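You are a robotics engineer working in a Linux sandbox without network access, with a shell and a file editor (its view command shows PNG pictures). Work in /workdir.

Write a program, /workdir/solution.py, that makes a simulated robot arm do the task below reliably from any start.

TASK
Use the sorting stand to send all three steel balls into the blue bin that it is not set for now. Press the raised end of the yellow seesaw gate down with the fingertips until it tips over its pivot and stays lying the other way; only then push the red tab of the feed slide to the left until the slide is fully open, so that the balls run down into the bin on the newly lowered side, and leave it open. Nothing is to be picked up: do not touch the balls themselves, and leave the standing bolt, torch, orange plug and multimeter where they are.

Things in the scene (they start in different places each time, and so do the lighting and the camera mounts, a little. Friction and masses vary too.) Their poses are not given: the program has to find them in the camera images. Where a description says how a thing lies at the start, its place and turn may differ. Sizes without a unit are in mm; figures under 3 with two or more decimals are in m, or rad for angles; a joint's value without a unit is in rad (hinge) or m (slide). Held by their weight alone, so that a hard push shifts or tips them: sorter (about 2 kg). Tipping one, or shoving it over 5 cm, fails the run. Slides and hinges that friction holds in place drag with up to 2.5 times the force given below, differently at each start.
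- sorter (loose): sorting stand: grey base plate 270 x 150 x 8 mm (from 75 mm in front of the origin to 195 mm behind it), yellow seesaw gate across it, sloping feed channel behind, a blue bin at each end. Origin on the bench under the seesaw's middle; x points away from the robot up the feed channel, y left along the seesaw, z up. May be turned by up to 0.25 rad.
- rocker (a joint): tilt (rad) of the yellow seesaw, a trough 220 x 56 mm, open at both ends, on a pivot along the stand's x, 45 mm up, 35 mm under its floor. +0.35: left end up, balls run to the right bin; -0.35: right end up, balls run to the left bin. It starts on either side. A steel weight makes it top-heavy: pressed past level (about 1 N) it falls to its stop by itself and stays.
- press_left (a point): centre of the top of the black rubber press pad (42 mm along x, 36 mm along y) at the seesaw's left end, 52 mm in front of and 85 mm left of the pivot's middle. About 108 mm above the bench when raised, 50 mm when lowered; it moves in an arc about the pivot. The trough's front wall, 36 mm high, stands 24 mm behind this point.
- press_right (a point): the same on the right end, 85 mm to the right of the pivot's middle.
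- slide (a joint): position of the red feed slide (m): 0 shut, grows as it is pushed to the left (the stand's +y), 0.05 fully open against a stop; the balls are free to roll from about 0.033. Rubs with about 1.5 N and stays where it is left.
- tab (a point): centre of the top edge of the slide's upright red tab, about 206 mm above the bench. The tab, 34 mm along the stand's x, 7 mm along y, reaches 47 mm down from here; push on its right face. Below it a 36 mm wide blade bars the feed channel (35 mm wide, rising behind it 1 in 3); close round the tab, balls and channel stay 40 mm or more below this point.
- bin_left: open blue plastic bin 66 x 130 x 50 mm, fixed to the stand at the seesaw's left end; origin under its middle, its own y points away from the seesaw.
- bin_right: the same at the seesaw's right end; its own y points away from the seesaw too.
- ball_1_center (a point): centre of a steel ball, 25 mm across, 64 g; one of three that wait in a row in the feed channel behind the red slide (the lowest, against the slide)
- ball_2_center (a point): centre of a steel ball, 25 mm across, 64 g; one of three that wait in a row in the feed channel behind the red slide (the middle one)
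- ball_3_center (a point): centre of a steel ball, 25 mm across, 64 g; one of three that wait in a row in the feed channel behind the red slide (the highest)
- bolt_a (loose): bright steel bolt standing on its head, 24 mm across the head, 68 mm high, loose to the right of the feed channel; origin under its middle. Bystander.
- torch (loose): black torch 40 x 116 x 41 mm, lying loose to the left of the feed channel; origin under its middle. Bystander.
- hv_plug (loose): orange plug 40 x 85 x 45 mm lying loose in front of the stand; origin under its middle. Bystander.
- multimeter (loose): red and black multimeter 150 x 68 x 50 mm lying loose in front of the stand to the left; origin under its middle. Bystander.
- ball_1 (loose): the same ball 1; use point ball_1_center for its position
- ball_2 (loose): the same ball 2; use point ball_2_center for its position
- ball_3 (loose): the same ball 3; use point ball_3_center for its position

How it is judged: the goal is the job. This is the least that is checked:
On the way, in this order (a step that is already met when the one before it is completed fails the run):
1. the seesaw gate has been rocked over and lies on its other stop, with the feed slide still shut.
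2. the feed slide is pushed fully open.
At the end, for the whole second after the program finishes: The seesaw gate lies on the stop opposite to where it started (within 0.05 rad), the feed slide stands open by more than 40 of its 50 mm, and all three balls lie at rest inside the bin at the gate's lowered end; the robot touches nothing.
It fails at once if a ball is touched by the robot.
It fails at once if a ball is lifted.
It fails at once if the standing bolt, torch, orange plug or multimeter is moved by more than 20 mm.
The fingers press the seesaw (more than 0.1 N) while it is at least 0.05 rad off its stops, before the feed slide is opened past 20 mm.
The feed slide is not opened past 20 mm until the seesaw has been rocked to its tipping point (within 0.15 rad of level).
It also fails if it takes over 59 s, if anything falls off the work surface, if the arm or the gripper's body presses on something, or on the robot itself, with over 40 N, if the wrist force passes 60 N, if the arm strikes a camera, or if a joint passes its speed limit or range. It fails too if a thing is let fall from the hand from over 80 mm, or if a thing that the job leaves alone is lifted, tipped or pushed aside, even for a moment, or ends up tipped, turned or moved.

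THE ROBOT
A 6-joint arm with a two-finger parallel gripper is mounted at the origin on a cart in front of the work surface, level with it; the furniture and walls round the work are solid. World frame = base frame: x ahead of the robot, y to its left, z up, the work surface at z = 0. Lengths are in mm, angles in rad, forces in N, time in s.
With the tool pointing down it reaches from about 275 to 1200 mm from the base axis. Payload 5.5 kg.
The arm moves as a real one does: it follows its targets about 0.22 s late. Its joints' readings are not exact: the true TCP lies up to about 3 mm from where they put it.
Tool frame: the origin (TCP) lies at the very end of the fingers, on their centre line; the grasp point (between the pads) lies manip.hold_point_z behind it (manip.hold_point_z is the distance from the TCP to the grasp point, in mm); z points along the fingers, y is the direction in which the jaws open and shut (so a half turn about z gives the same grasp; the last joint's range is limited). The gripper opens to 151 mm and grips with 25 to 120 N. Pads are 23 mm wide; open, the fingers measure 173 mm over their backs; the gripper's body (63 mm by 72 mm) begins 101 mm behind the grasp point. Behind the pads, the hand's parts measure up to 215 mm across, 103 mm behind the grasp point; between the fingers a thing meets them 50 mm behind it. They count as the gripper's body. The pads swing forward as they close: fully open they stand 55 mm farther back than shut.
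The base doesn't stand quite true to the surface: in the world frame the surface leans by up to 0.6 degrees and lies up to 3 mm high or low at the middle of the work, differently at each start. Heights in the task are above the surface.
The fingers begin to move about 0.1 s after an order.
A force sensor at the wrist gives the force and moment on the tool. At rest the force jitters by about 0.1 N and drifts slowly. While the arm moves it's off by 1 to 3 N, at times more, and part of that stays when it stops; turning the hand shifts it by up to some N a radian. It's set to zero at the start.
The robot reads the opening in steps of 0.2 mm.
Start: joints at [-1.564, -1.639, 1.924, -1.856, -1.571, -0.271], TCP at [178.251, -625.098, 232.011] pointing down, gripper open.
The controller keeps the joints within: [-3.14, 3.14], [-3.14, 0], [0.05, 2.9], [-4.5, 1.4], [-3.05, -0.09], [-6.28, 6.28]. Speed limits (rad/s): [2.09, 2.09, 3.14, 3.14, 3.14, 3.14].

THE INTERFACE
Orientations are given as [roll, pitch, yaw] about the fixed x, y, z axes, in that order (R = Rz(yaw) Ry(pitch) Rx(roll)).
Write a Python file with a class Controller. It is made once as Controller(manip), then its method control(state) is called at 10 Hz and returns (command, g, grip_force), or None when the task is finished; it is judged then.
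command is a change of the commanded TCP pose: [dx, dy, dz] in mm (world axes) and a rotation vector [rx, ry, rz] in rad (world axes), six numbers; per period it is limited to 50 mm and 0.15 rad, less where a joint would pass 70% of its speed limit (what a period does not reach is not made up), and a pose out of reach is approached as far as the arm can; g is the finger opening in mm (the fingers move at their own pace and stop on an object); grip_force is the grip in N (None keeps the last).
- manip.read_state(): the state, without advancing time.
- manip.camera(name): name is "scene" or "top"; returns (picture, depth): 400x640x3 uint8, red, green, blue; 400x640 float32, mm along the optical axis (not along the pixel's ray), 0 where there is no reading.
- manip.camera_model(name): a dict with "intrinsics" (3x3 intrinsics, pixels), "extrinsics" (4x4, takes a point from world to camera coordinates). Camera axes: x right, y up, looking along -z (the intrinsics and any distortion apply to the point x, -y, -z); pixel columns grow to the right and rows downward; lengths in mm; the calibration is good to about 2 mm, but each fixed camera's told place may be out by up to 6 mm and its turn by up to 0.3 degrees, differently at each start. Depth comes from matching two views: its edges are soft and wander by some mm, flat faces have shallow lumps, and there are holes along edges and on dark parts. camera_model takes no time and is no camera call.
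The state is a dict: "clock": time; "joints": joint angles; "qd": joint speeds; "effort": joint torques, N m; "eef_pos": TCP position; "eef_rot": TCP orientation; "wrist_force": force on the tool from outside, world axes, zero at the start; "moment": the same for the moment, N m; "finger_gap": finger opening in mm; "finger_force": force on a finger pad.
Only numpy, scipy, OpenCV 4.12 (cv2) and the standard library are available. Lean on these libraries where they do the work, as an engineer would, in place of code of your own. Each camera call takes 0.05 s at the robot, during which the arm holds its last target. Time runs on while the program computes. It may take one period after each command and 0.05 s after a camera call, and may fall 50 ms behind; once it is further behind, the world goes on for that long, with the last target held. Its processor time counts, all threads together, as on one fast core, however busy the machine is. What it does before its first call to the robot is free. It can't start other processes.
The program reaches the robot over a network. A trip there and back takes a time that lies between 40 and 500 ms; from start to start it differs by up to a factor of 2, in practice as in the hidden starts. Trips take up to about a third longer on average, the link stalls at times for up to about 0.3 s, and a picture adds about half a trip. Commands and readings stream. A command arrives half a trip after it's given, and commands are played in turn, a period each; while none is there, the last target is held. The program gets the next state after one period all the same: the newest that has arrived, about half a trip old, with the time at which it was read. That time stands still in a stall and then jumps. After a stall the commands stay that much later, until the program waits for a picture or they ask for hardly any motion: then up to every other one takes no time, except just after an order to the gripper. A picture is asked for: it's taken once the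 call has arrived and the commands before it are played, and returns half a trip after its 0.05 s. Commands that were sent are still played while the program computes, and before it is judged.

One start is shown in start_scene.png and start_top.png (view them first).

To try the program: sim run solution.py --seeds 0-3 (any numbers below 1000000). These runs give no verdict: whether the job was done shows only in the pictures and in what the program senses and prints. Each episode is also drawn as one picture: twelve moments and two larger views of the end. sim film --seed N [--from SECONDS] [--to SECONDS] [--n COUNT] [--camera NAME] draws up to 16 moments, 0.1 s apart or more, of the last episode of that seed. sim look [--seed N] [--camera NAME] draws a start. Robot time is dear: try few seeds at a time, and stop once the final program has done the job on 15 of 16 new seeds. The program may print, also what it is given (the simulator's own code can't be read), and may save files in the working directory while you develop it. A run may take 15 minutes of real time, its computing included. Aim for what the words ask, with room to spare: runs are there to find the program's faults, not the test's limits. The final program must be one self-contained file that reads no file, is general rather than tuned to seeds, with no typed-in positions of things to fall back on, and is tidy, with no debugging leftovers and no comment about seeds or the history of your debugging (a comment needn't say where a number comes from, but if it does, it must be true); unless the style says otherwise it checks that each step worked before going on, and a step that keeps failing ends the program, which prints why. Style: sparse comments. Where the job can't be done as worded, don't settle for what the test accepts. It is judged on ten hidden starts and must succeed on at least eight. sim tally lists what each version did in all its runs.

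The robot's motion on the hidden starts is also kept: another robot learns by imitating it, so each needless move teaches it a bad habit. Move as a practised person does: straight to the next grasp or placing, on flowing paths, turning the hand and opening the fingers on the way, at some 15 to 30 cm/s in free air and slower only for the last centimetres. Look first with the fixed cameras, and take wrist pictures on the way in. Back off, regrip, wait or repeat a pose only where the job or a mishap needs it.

View /workdir/start_scene.png

View /workdir/start_top.png

```bash
cd /workdir; ls -la; sim --help; sim run --help; sim look --help; sim film --help; nproc; python3 -c "import matplotlib; print(1)"
```

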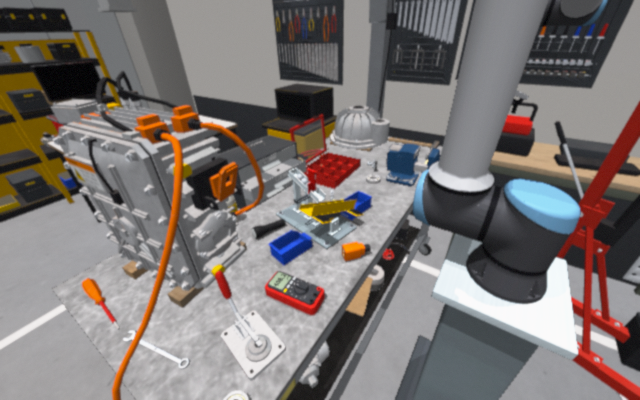

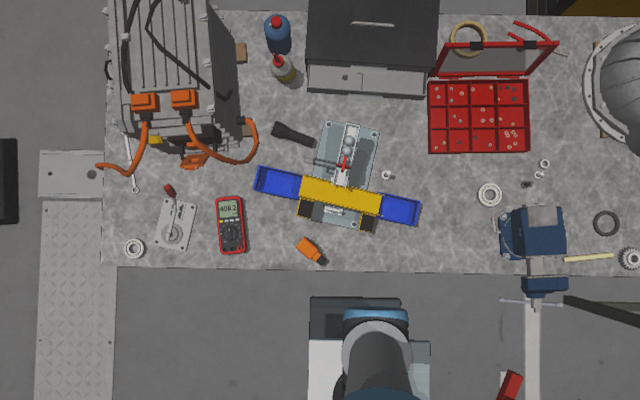

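```text
total 756
drwxr-xr-x  3 agent agent   4096 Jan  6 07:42 .
drwxr-xr-x 23 root  root    4096 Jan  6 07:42 ..
drwxr-xr-x  2 agent agent   4096 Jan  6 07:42 pics
-rw-r--r--  1 agent agent 392468 Jan  1  1970 start_scene.png
-rw-r--r--  1 agent agent 368445 Jan  1  1970 start_top.png
usage: sim [-h] {run,look,film,tally} ...

positional arguments:
  {run,look,film,tally}

options:
  -h, --help            show this help message and exit
usage: sim run [-h] [--seeds SEEDS] [--film] program

positional arguments:
  program

options:
  -h, --help     show this help message and exit
  --seeds SEEDS
  --film
usage: sim look [-h] [--seed SEED] [--camera CAMERA]

options:
  -h, --help       show this help message and exit
  --seed SEED
  --camera CAMERA
usage: sim film [-h] [--seed SEED] [--from START] [--to STOP] [--n N]
                [--camera CAMERA]

options:
  -h, --help       show this help message and exit
  --seed SEED
  --from START
  --to STOP
  --n N
  --camera CAMERA
4
Traceback (most recent call last):
  File "<string>", line 1, in <module>
    import matplotlib; print(1)
    ^^^^^^^^^^^^^^^^^
ModuleNotFoundError: No module named 'matplotlib'
```

```bash
cd /workdir; mkdir -p dev; cat > dev/cap.py <<'E'
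import numpy as np, pickle, time, os
class Controller:
    def __init__(s, manip): s.m=manip
    def control(s, st):
        m=s.m; d={'st':st,'hold':m.hold_point_z}
        print(st, m.hold_point_z, [a for a in dir(m) if not a.startswith('_')])
        for n in ('top','scene'):
            d[n]=[m.camera(n) for _ in range(2)]; d[n+'_m']=m.camera_model(n)
        print(d['top_m'],d['scene_m'], m.read_state()['clock'])
        k=len([f for f in os.listdir('/workdir/dev') if f.endswith('.pkl')])
        pickle.dump(d,open('/workdir/dev/c%d_%d.pkl'%(k,os.getpid()),'wb'))
        return None
E
sim run dev/cap.py --seeds 0-5; ls dev pics
```

```text
seed 0: ran (1.95 s)
  peaks (forces smoothed over 0.04 s; joint_speed as a share of its limit): {'wrist_N': 0.03, 'joint_speed': 0.0}
  printed:
    {'clock': 0.0, 'joints': array([-1.56400715, -1.6387038 ,  1.92421382, -1.85629755, -1.57080091,
           -0.27101871]), 'qd': array([-0.00018508,  0.00012023, -0.00193977,  0.0003509 , -0.00152085,
           -0.00020342]), 'effort': array([-1.70655433e-01, -3.95237100e+01, -4.73105353e+01, -4.56102927e+00,
           -1.19362501e-02,  2.96153271e-03]), 'eef_pos': array([ 178.24609474, -625.0903142 ,  232.00372857]), 'eef_rot': array([ 3.14159060e+00,  9.69884996e-06, -1.29298844e+00]), 'wrist_force': array([0., 0., 0.]), 'moment': array([-6.73817462e-05, -9.48082696e-04,  5.73505083e-04]), 'finger_force': 0.0, 'finger_gap': 150.72} 18.0 ['Unreachable', 'camera', 'camera_model', 'hold_point_z', 'read_state']
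    {'intrinsics': array([[544.3562645 ,   0.        , 323.21396511],
           [  0.        , 544.3562645 , 198.90891612],
           [  0.        ,   0.        ,   1.        ]]), 'extrinsics': array([[ 2.68992969e-03, -9.99988040e-01, -4.08450534e-03,
             1.23373034e+02],
           [ 9.98630358e-01,  2.47281154e-03,  5.22617703e-02,
            -5.43829462e+02],
           [-5.22510451e-02, -4.21949152e-03,  9.98625067e-01,
            -1.42868207e+03],
           [ 0.00000000e+00,  0.00000000e+00,  0.00000000e+00,
             1.00000000e+00]])} {'intrinsics': array([[265.40896432,   0.        , 323.3562219 ],
           [  0.        , 265.40896432, 197.23881962],
           [  0.        ,   0.        ,   1.        ]]), 'extrinsics': array([[-8.39583409e-01, -5.42664345e-01, -2.48013899e-02,
             4.77237157e+02],
           [ 2.73250160e-01, -4.61336963e-01,  8.44098665e-01,
            -2.12633640e+02],
           [-4.69504047e-01,  7.01914251e-01,  5.35613979e-01,
            -7.37743753e+02],
           [ 0.00000000e+00,  0.00000000e+00,  0.00000000e+00,
             1.00000000e+00]])} 0.6167
seed 1: ran (1.78 s)
  peaks (forces smoothed over 0.04 s; joint_speed as a share of its limit): {'wrist_N': 0.05, 'joint_speed': 0.0}
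  printed:
    {'clock': 0.0, 'joints': array([-1.56399857, -1.63869583,  1.92420149, -1.85630585, -1.57079843,
           -0.27099561]), 'qd': array([ 7.60920735e-05,  3.33126085e-04, -6.69867063e-04, -2.11006878e-04,
            1.39711916e-03,  7.03756295e-04]), 'effort': array([ 3.65164223e-01, -4.00377347e+01, -4.72116368e+01, -4.54103533e+00,
            2.15663810e-02,  6.49585795e-03]), 'eef_pos': array([ 178.25251712, -625.09941404,  232.00797073]), 'eef_rot': array([ 3.14158959e+00, -3.16255961e-06, -1.29300297e+00]), 'wrist_force': array([0., 0., 0.]), 'moment': array([0.01098882, 0.00732546, 0.00414071]), 'finger_force': 0.0, 'finger_gap': 150.72} 18.0 ['Unreachable', 'camera', 'camera_model', 'hold_point_z', 'read_state']
    {'intrinsics': array([[544.3562645 ,   0.        , 323.21396511],
           [  0.        , 544.3562645 , 198.90891612],
           [  0.        ,   0.        ,   1.        ]]), 'extrinsics': array([[-1.92603061e-02, -9.99791895e-01,  6.72368311e-03,
             1.16365359e+02],
           [ 9.99622918e-01, -1.91245354e-02,  1.97046681e-02,
            -5.05750777e+02],
           [-1.95719802e-02,  7.10066568e-03,  9.99783236e-01,
            -1.43982877e+03],
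           [ 0.00000000e+00,  0.00000000e+00,  0.00000000e+00,
             1.00000000e+00]])} {'intrinsics': array([[265.40896432,   0.        , 323.3562219 ],
           [  0.        , 265.40896432, 197.23881962],
           [  0.        ,   0.        ,   1.        ]]), 'extrinsics': array([[-8.10106247e-01, -5.86277570e-01,  2.54547004e-03,
             5.17302236e+02],
           [ 3.18369702e-01, -4.36262603e-01,  8.41614921e-01,
            -2.29972564e+02],
           [-4.92309457e-01,  6.82607905e-01,  5.40072075e-01,
            -7.29148460e+02],
           [ 0.00000000e+00,  0.00000000e+00,  0.00000000e+00,
             1.00000000e+00]])} 0.4667
seed 2: ran (2.0 s)
  peaks (forces smoothed over 0.04 s; joint_speed as a share of its limit): {'wrist_N': 0.04, 'joint_speed': 0.0}
  printed:
    {'clock': 0.0, 'joints': array([-1.56398671, -1.63869551,  1.9242071 , -1.85629828, -1.57080796,
           -0.27098867]), 'qd': array([-0.00079344, -0.00042565,  0.00047227,  0.00019291,  0.0004957 ,
           -0.00078666]), 'effort': array([-2.95228733e-01, -3.94275488e+01, -4.73311955e+01, -4.56544300e+00,
           -1.73308277e-02, -4.99251235e-03]), 'eef_pos': array([ 178.25607894, -625.09116984,  232.00310926]), 'eef_rot': array([ 3.14158403e+00,  1.24068812e-05, -1.29299804e+00]), 'wrist_force': array([0., 0., 0.]), 'moment': array([-0.00016869,  0.00159644,  0.00120386]), 'finger_force': 0.0, 'finger_gap': 150.72} 18.0 ['Unreachable', 'camera', 'camera_model', 'hold_point_z', 'read_state']
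    {'intrinsics': array([[544.3562645 ,   0.        , 323.21396511],
           [  0.        , 544.3562645 , 198.90891612],
           [  0.        ,   0.        ,   1.        ]]), 'extrinsics': array([[-2.94213907e-02, -9.99502743e-01, -1.13423140e-02,
             1.28303531e+02],
           [ 9.98218019e-01, -2.99691367e-02,  5.16007586e-02,
            -5.23737580e+02],
           [-5.19150192e-02, -9.80393612e-03,  9.98603382e-01,
            -1.45004808e+03],
           [ 0.00000000e+00,  0.00000000e+00,  0.00000000e+00,
             1.00000000e+00]])} {'intrinsics': array([[265.40896432,   0.        , 323.3562219 ],
           [  0.        , 265.40896432, 197.23881962],
           [  0.        ,   0.        ,   1.        ]]), 'extrinsics': array([[-8.19044343e-01, -5.73718612e-01, -3.64960984e-03,
             4.78210818e+02],
           [ 3.09675882e-01, -4.47432351e-01,  8.38990548e-01,
            -2.26319776e+02],
           [-4.82977446e-01,  6.86040265e-01,  5.44133753e-01,
            -7.35351548e+02],
           [ 0.00000000e+00,  0.00000000e+00,  0.00000000e+00,
             1.00000000e+00]])} 0.6667
seed 3: ran (1.81 s)
  peaks (forces smoothed over 0.04 s; joint_speed as a share of its limit): {'wrist_N': 0.04, 'joint_speed': 0.0}
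  printed:
    {'clock': 0.0, 'joints': array([-1.56399523, -1.63869705,  1.92419838, -1.85629909, -1.57078672,
           -0.27100021]), 'qd': array([-6.69515282e-04,  6.16984340e-04, -1.42684398e-06,  6.29970466e-04,
           -2.05984785e-04, -4.72089884e-04]), 'effort': array([-4.85757580e-01, -3.97787444e+01, -4.72676261e+01, -4.54456791e+00,
           -3.93871717e-02, -9.89494464e-04]), 'eef_pos': array([ 178.25927852, -625.09776189,  232.00999474]), 'eef_rot': array([-3.14158378e+00, -3.94593671e-06, -1.29299502e+00]), 'wrist_force': array([0., 0., 0.]), 'moment': array([-0.00865089,  0.00135497,  0.00659479]), 'finger_force': 0.0, 'finger_gap': 150.72} 18.0 ['Unreachable', 'camera', 'camera_model', 'hold_point_z', 'read_state']
    {'intrinsics': array([[544.3562645 ,   0.        , 323.21396511],
           [  0.        , 544.3562645 , 198.90891612],
           [  0.        ,   0.        ,   1.        ]]), 'extrinsics': array([[-1.24791363e-02, -9.99904568e-01, -5.92671263e-03,
             1.18284133e+02],
           [ 9.98877896e-01, -1.27366957e-02,  4.56149656e-02,
            -5.19731364e+02],
           [-4.56860992e-02, -5.35082687e-03,  9.98941514e-01,
            -1.44629556e+03],
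           [ 0.00000000e+00,  0.00000000e+00,  0.00000000e+00,
             1.00000000e+00]])} {'intrinsics': array([[265.40896432,   0.        , 323.3562219 ],
           [  0.        , 265.40896432, 197.23881962],
           [  0.        ,   0.        ,   1.        ]]), 'extrinsics': array([[-8.09124454e-01, -5.87554308e-01,  9.87691371e-03,
             4.90651567e+02],
           [ 3.19981808e-01, -4.26426813e-01,  8.46032987e-01,
            -2.38678979e+02],
           [-4.92878545e-01,  6.87706412e-01,  5.33039052e-01,
            -7.34533007e+02],
           [ 0.00000000e+00,  0.00000000e+00,  0.00000000e+00,
             1.00000000e+00]])} 0.4833
seed 4: ran (1.94 s)
  peaks (forces smoothed over 0.04 s; joint_speed as a share of its limit): {'wrist_N': 0.05, 'joint_speed': 0.0}
  printed:
    {'clock': 0.0, 'joints': array([-1.56399641, -1.63869542,  1.92420454, -1.85629215, -1.57079674,
           -0.271001  ]), 'qd': array([-0.00011175,  0.00012621,  0.00042707, -0.00048185,  0.00021646,
            0.00021926]), 'effort': array([ 3.07897373e-01, -4.01521024e+01, -4.71986145e+01, -4.53560562e+00,
            3.86721104e-04, -3.95026197e-03]), 'eef_pos': array([ 178.25449932, -625.09185717,  232.00402632]), 'eef_rot': array([-3.14158949e+00,  1.29225393e-05, -1.29299541e+00]), 'wrist_force': array([0., 0., 0.]), 'moment': array([ 0.0015346 , -0.00287021,  0.01343119]), 'finger_force': 0.0, 'finger_gap': 150.72} 18.0 ['Unreachable', 'camera', 'camera_model', 'hold_point_z', 'read_state']
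    {'intrinsics': array([[544.3562645 ,   0.        , 323.21396511],
           [  0.        , 544.3562645 , 198.90891612],
           [  0.        ,   0.        ,   1.        ]]), 'extrinsics': array([[-3.28988785e-02, -9.99421106e-01,  8.66702492e-03,
             1.19973554e+02],
           [ 9.98271453e-01, -3.24360147e-02,  4.90103117e-02,
            -5.44675391e+02],
           [-4.87008162e-02,  1.02644279e-02,  9.98760668e-01,
            -1.42438699e+03],
           [ 0.00000000e+00,  0.00000000e+00,  0.00000000e+00,
             1.00000000e+00]])} {'intrinsics': array([[265.40896432,   0.        , 323.3562219 ],
           [  0.        , 265.40896432, 197.23881962],
           [  0.        ,   0.        ,   1.        ]]), 'extrinsics': array([[-8.20784591e-01, -5.71090900e-01,  1.29552405e-02,
             4.99311093e+02],
           [ 3.22261238e-01, -4.44197128e-01,  8.35964477e-01,
            -2.36975641e+02],
           [-4.71657025e-01,  6.90321733e-01,  5.48630619e-01,
            -7.61010807e+02],
           [ 0.00000000e+00,  0.00000000e+00,  0.00000000e+00,
             1.00000000e+00]])} 0.6083
seed 5: ran (2.15 s)
  peaks (forces smoothed over 0.04 s; joint_speed as a share of its limit): {'wrist_N': 0.03, 'joint_speed': 0.0}
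  printed:
    {'clock': 0.0, 'joints': array([-1.56399447, -1.63870466,  1.92420252, -1.85631258, -1.57079489,
           -0.27101191]), 'qd': array([-2.47931747e-04,  1.05624318e-03, -1.33932225e-03, -4.95494131e-06,
           -7.90923635e-04,  2.82495938e-04]), 'effort': array([-2.77351284e-01, -3.93049883e+01, -4.73649775e+01, -4.56457092e+00,
           -1.96315786e-02,  3.59742465e-03]), 'eef_pos': array([ 178.25650849, -625.10033642,  232.01361947]), 'eef_rot': array([ 3.14158911e+00, -1.81103583e-05, -1.29298256e+00]), 'wrist_force': array([0., 0., 0.]), 'moment': array([-0.01292605, -0.00454623, -0.00110277]), 'finger_force': 0.0, 'finger_gap': 150.72} 18.0 ['Unreachable', 'camera', 'camera_model', 'hold_point_z', 'read_state']
    {'intrinsics': array([[544.3562645 ,   0.        , 323.21396511],
           [  0.        , 544.3562645 , 198.90891612],
           [  0.        ,   0.        ,   1.        ]]), 'extrinsics': array([[-1.98823758e-02, -9.99784672e-01, -5.94140177e-03,
             1.19393992e+02],
           [ 9.97969027e-01, -2.02052760e-02,  6.04116610e-02,
            -5.30606558e+02],
           [-6.05187003e-02, -4.72820759e-03,  9.98155865e-01,
            -1.44404502e+03],
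           [ 0.00000000e+00,  0.00000000e+00,  0.00000000e+00,
             1.00000000e+00]])} {'intrinsics': array([[265.40896432,   0.        , 323.3562219 ],
           [  0.        , 265.40896432, 197.23881962],
           [  0.        ,   0.        ,   1.        ]]), 'extrinsics': array([[-8.10146057e-01, -5.86030964e-01, -1.52011908e-02,
             5.18501329e+02],
           [ 2.87071080e-01, -4.19197169e-01,  8.61315232e-01,
            -2.43739138e+02],
           [-5.11129692e-01,  6.93427316e-01,  5.07843475e-01,
            -7.25285198e+02],
           [ 0.00000000e+00,  0.00000000e+00,  0.00000000e+00,
             1.00000000e+00]])} 0.8167
6 run
dev:
c0_865.pkl
c1_866.pkl
c2_864.pkl
c3_867.pkl
c4_905.pkl
c5_906.pkl
cap.py

pics:
```

```bash
cd /workdir; cat > dev/v.py <<'E'
import pickle,glob,cv2,numpy as np
rows=[];rows2=[]
for f in sorted(glob.glob('dev/c*.pkl')):
    d=pickle.load(open(f,'rb'))
    im,dep=d['top'][0]; M=d['top_m']
    K=M['intrinsics'];T=np.linalg.inv(M['extrinsics'])
    v,u=np.mgrid[:400,:640]
    P=np.stack([(u-K[0,2])/K[0,0]*dep,-(v-K[1,2])/K[1,1]*dep,-dep],-1)@T[:3,:3].T+T[:3,3]
    z=cv2.applyColorMap(np.clip((P[...,2]+10)/230*255,0,255).astype(np.uint8),cv2.COLORMAP_TURBO); z[dep==0]=0
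    c=np.hstack([im[90:280,220:460,::-1],z[90:280,220:460]])
    rows.append(cv2.resize(c,None,fx=2,fy=2,interpolation=cv2.INTER_NEAREST))
    rows2.append(cv2.resize(d['scene'][0][0][140:290,240:400,::-1],None,fx=4,fy=4,interpolation=cv2.INTER_CUBIC))
cv2.imwrite('dev/a.png',np.vstack([np.hstack(rows[i:i+2]) for i in (0,2,4)]))
cv2.imwrite('dev/b.png',np.vstack([np.hstack(rows2[i:i+3]) for i in (0,3)]))
E
python3 dev/v.py
```

View /workdir/dev/a.png

View /workdir/dev/b.png

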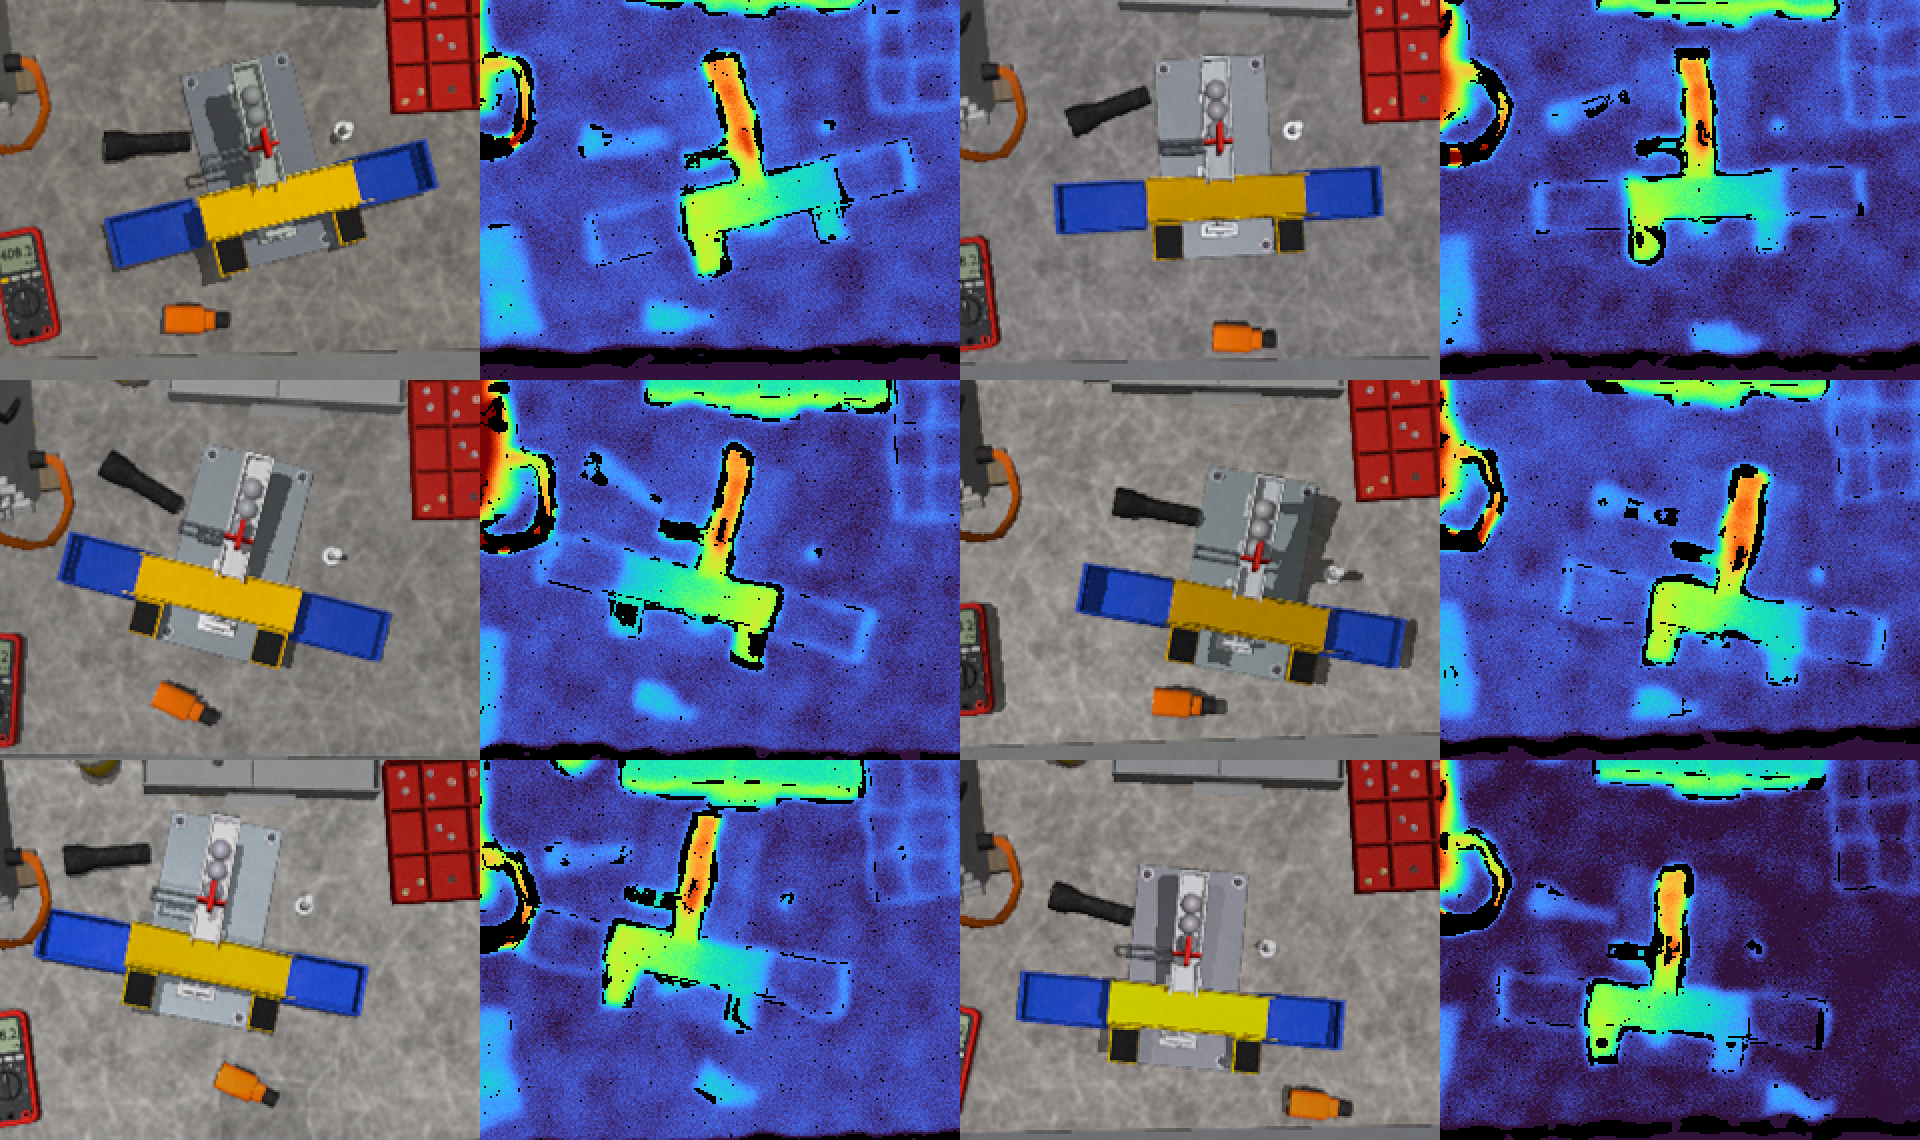

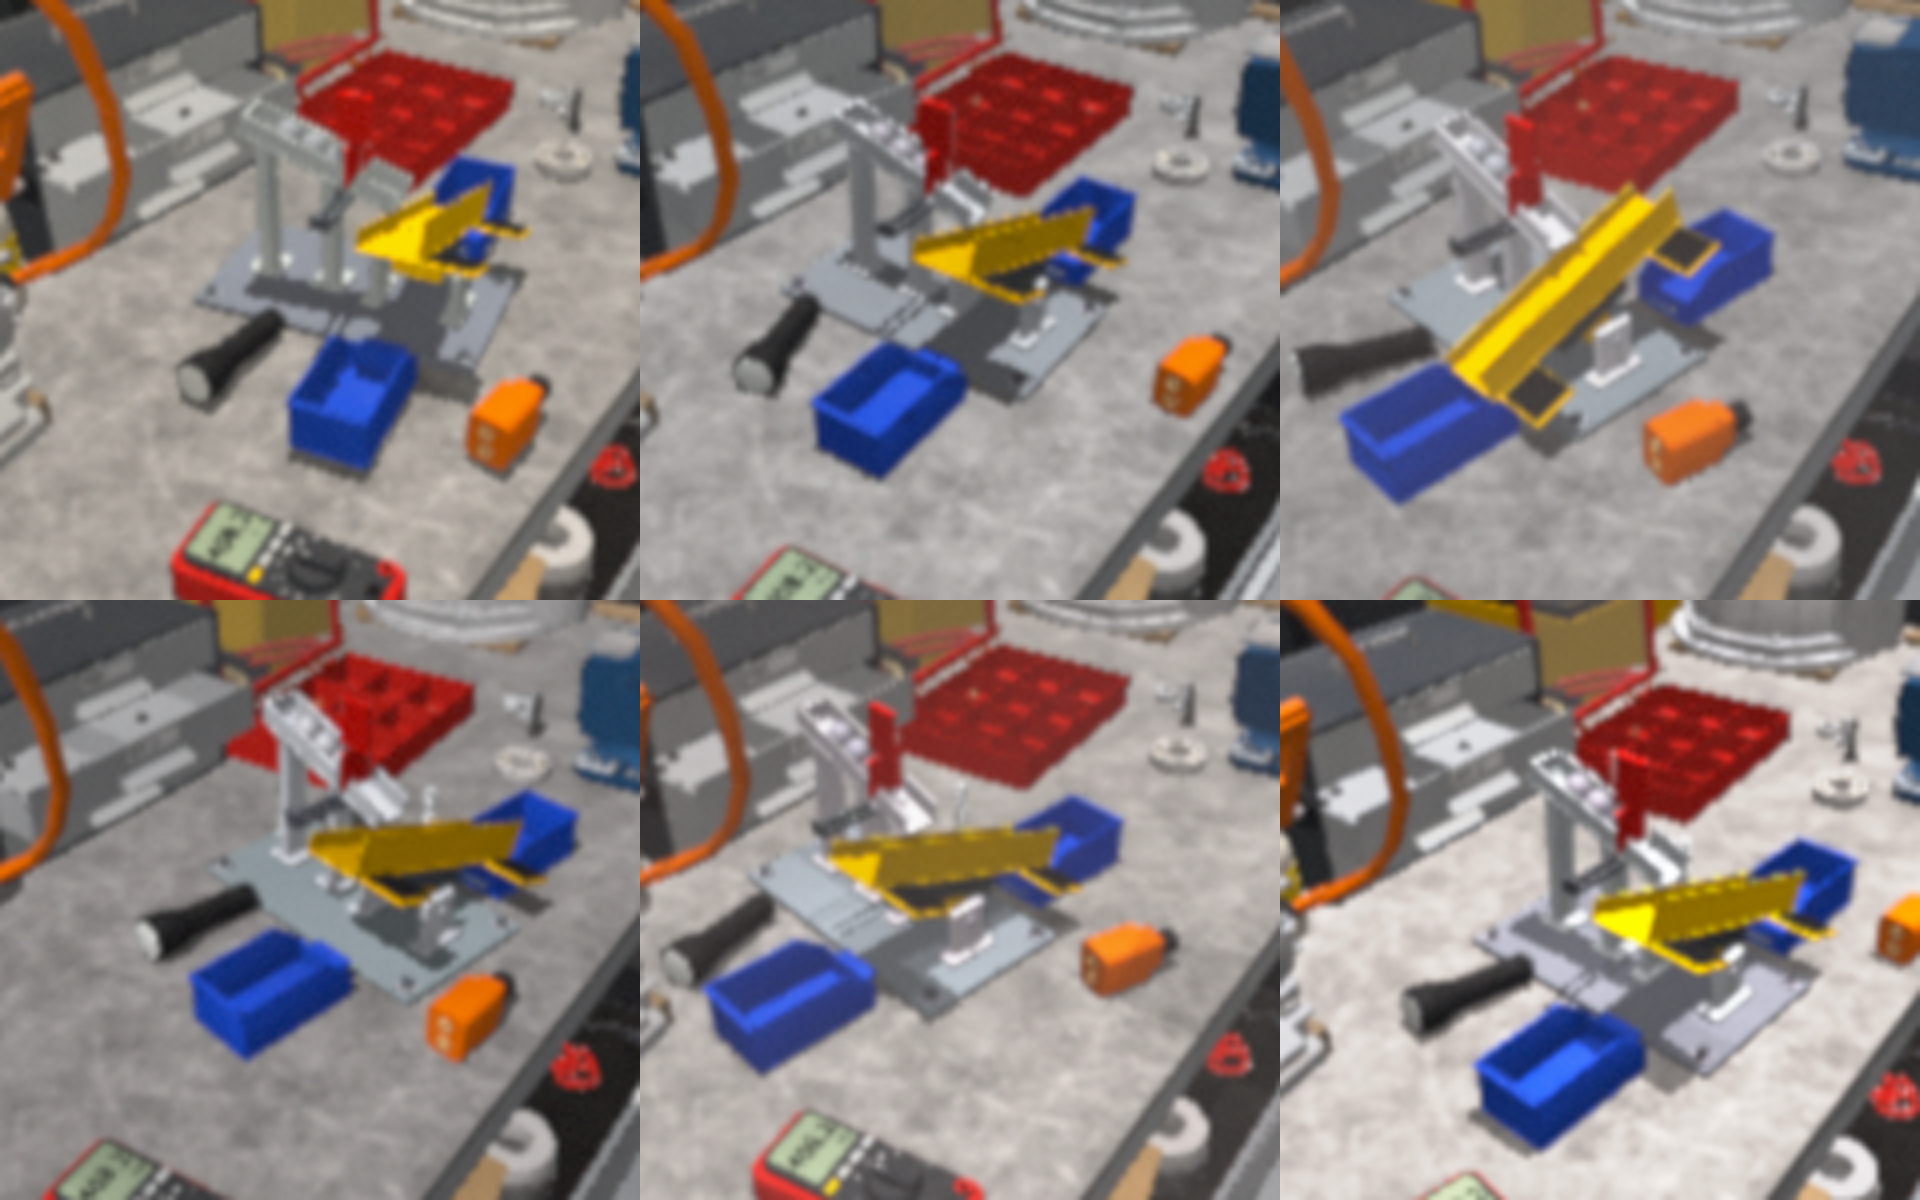

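```bash
cd /workdir; cat > dev/v2.py <<'E'
import pickle,glob,cv2,numpy as np
rows=[]
for f in sorted(glob.glob('dev/c*.pkl')):
    d=pickle.load(open(f,'rb'))
    for n in ('scene','top'):
        im,dep=d[n][0]; M=d[n+'_m']
        K=M['intrinsics'];T=np.linalg.inv(M['extrinsics'])
        v,u=np.mgrid[:400,:640]
        P=np.stack([(u-K[0,2])/K[0,0]*dep,-(v-K[1,2])/K[1,1]*dep,-dep],-1)@T[:3,:3].T+T[:3,3]
        h=cv2.cvtColor(im,cv2.COLOR_RGB2HSV)
        y=(h[...,0]>18)&(h[...,0]<36)&(h[...,1]>150)&(h[...,2]>80)&(dep>0)&(abs(P[...,1])<300)&(abs(P[...,0]-550)<150)
        print(n,T[:3,3].round(),y.sum(),P[y].mean(0).round(1),np.percentile(h[y],[5,50,95],axis=0).tolist())
    m=(dep>0)&(P[...,0]<600)&(P[...,0]>150)&(P[...,1]<-200)&(P[...,1]>-750)
    i=np.argsort(P[m][:,2])[-20]; print('  hi',P[m][i].round())
    c=np.argwhere(y).mean(0).astype(int)
    rows.append(cv2.resize(im[c[0]-70:c[0]+40,c[1]-55:c[1]+55,::-1],None,fx=6,fy=6,interpolation=cv2.INTER_NEAREST))
cv2.imwrite('dev/a.png',np.vstack([np.hstack(rows[i:i+3]) for i in (0,3)]))
E
python3 dev/v2.py
```

View /workdir/dev/a.png

```text
scene [133. 701. 586.] 365 [521.4  24.2  82.6] [[21.0, 169.0, 144.2], [23.0, 255.0, 171.0], [27.0, 255.0, 252.0]]
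top [ 480.  117. 1449.] 1758 [525.1  14.4  81.3] [[23.0, 213.0, 140.0], [24.0, 255.0, 228.0], [24.0, 255.0, 232.0]]
  hi [ 396. -358.  163.]
scene [111. 692. 589.] 430 [532.5  57.1  91.2] [[20.0, 170.0, 119.0], [23.0, 255.0, 129.5], [24.0, 255.0, 238.0]]
top [ 455.  104. 1469.] 1687 [541.3  34.8  76.9] [[22.0, 229.3, 135.0], [22.0, 255.0, 189.0], [23.0, 255.0, 196.0]]
  hi [ 421. -424.  159.]
scene [112. 679. 586.] 996 [537.5 123.7  81.2] [[21.0, 168.0, 155.0], [22.0, 207.0, 174.0], [27.0, 255.0, 251.0]]
top [ 468.  119. 1456.] 1711 [546.2 117.3  81. ] [[22.0, 234.0, 152.0], [23.0, 255.0, 224.0], [23.0, 255.0, 227.0]]
  hi [ 442. -372.  157.]
scene [107. 678. 592.] 512 [473.3  32.5  88.5] [[20.0, 177.55, 106.0], [22.0, 255.0, 128.0], [23.0, 255.0, 194.0]]
top [ 451.   98. 1477.] 1658 [495.9   6.4  80.7] [[22.0, 228.0, 119.0], [22.0, 255.0, 171.0], [22.0, 255.0, 176.0]]
  hi [ 419. -427.  158.]
scene [127. 705. 609.] 549 [557.3 121.3 102.7] [[21.0, 164.4, 131.4], [22.0, 195.0, 138.0], [24.0, 255.0, 234.60000000000002]]
top [ 478.  117. 1448.] 1754 [565.4  99.4  80. ] [[23.0, 242.0, 132.0], [25.0, 255.0, 212.0], [26.0, 255.0, 215.0]]
  hi [ 410. -365.  161.]
scene [119. 705. 586.] 621 [476.3 105.9  99. ] [[22.0, 168.0, 125.0], [23.0, 255.0, 148.0], [30.0, 255.0, 254.0]]
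top [ 445.  102. 1474.] 1656 [485.6  80.2  71.5] [[26.0, 255.0, 146.0], [29.0, 255.0, 203.0], [30.0, 255.0, 206.0]]
  hi [ 407. -424.  144.]
```

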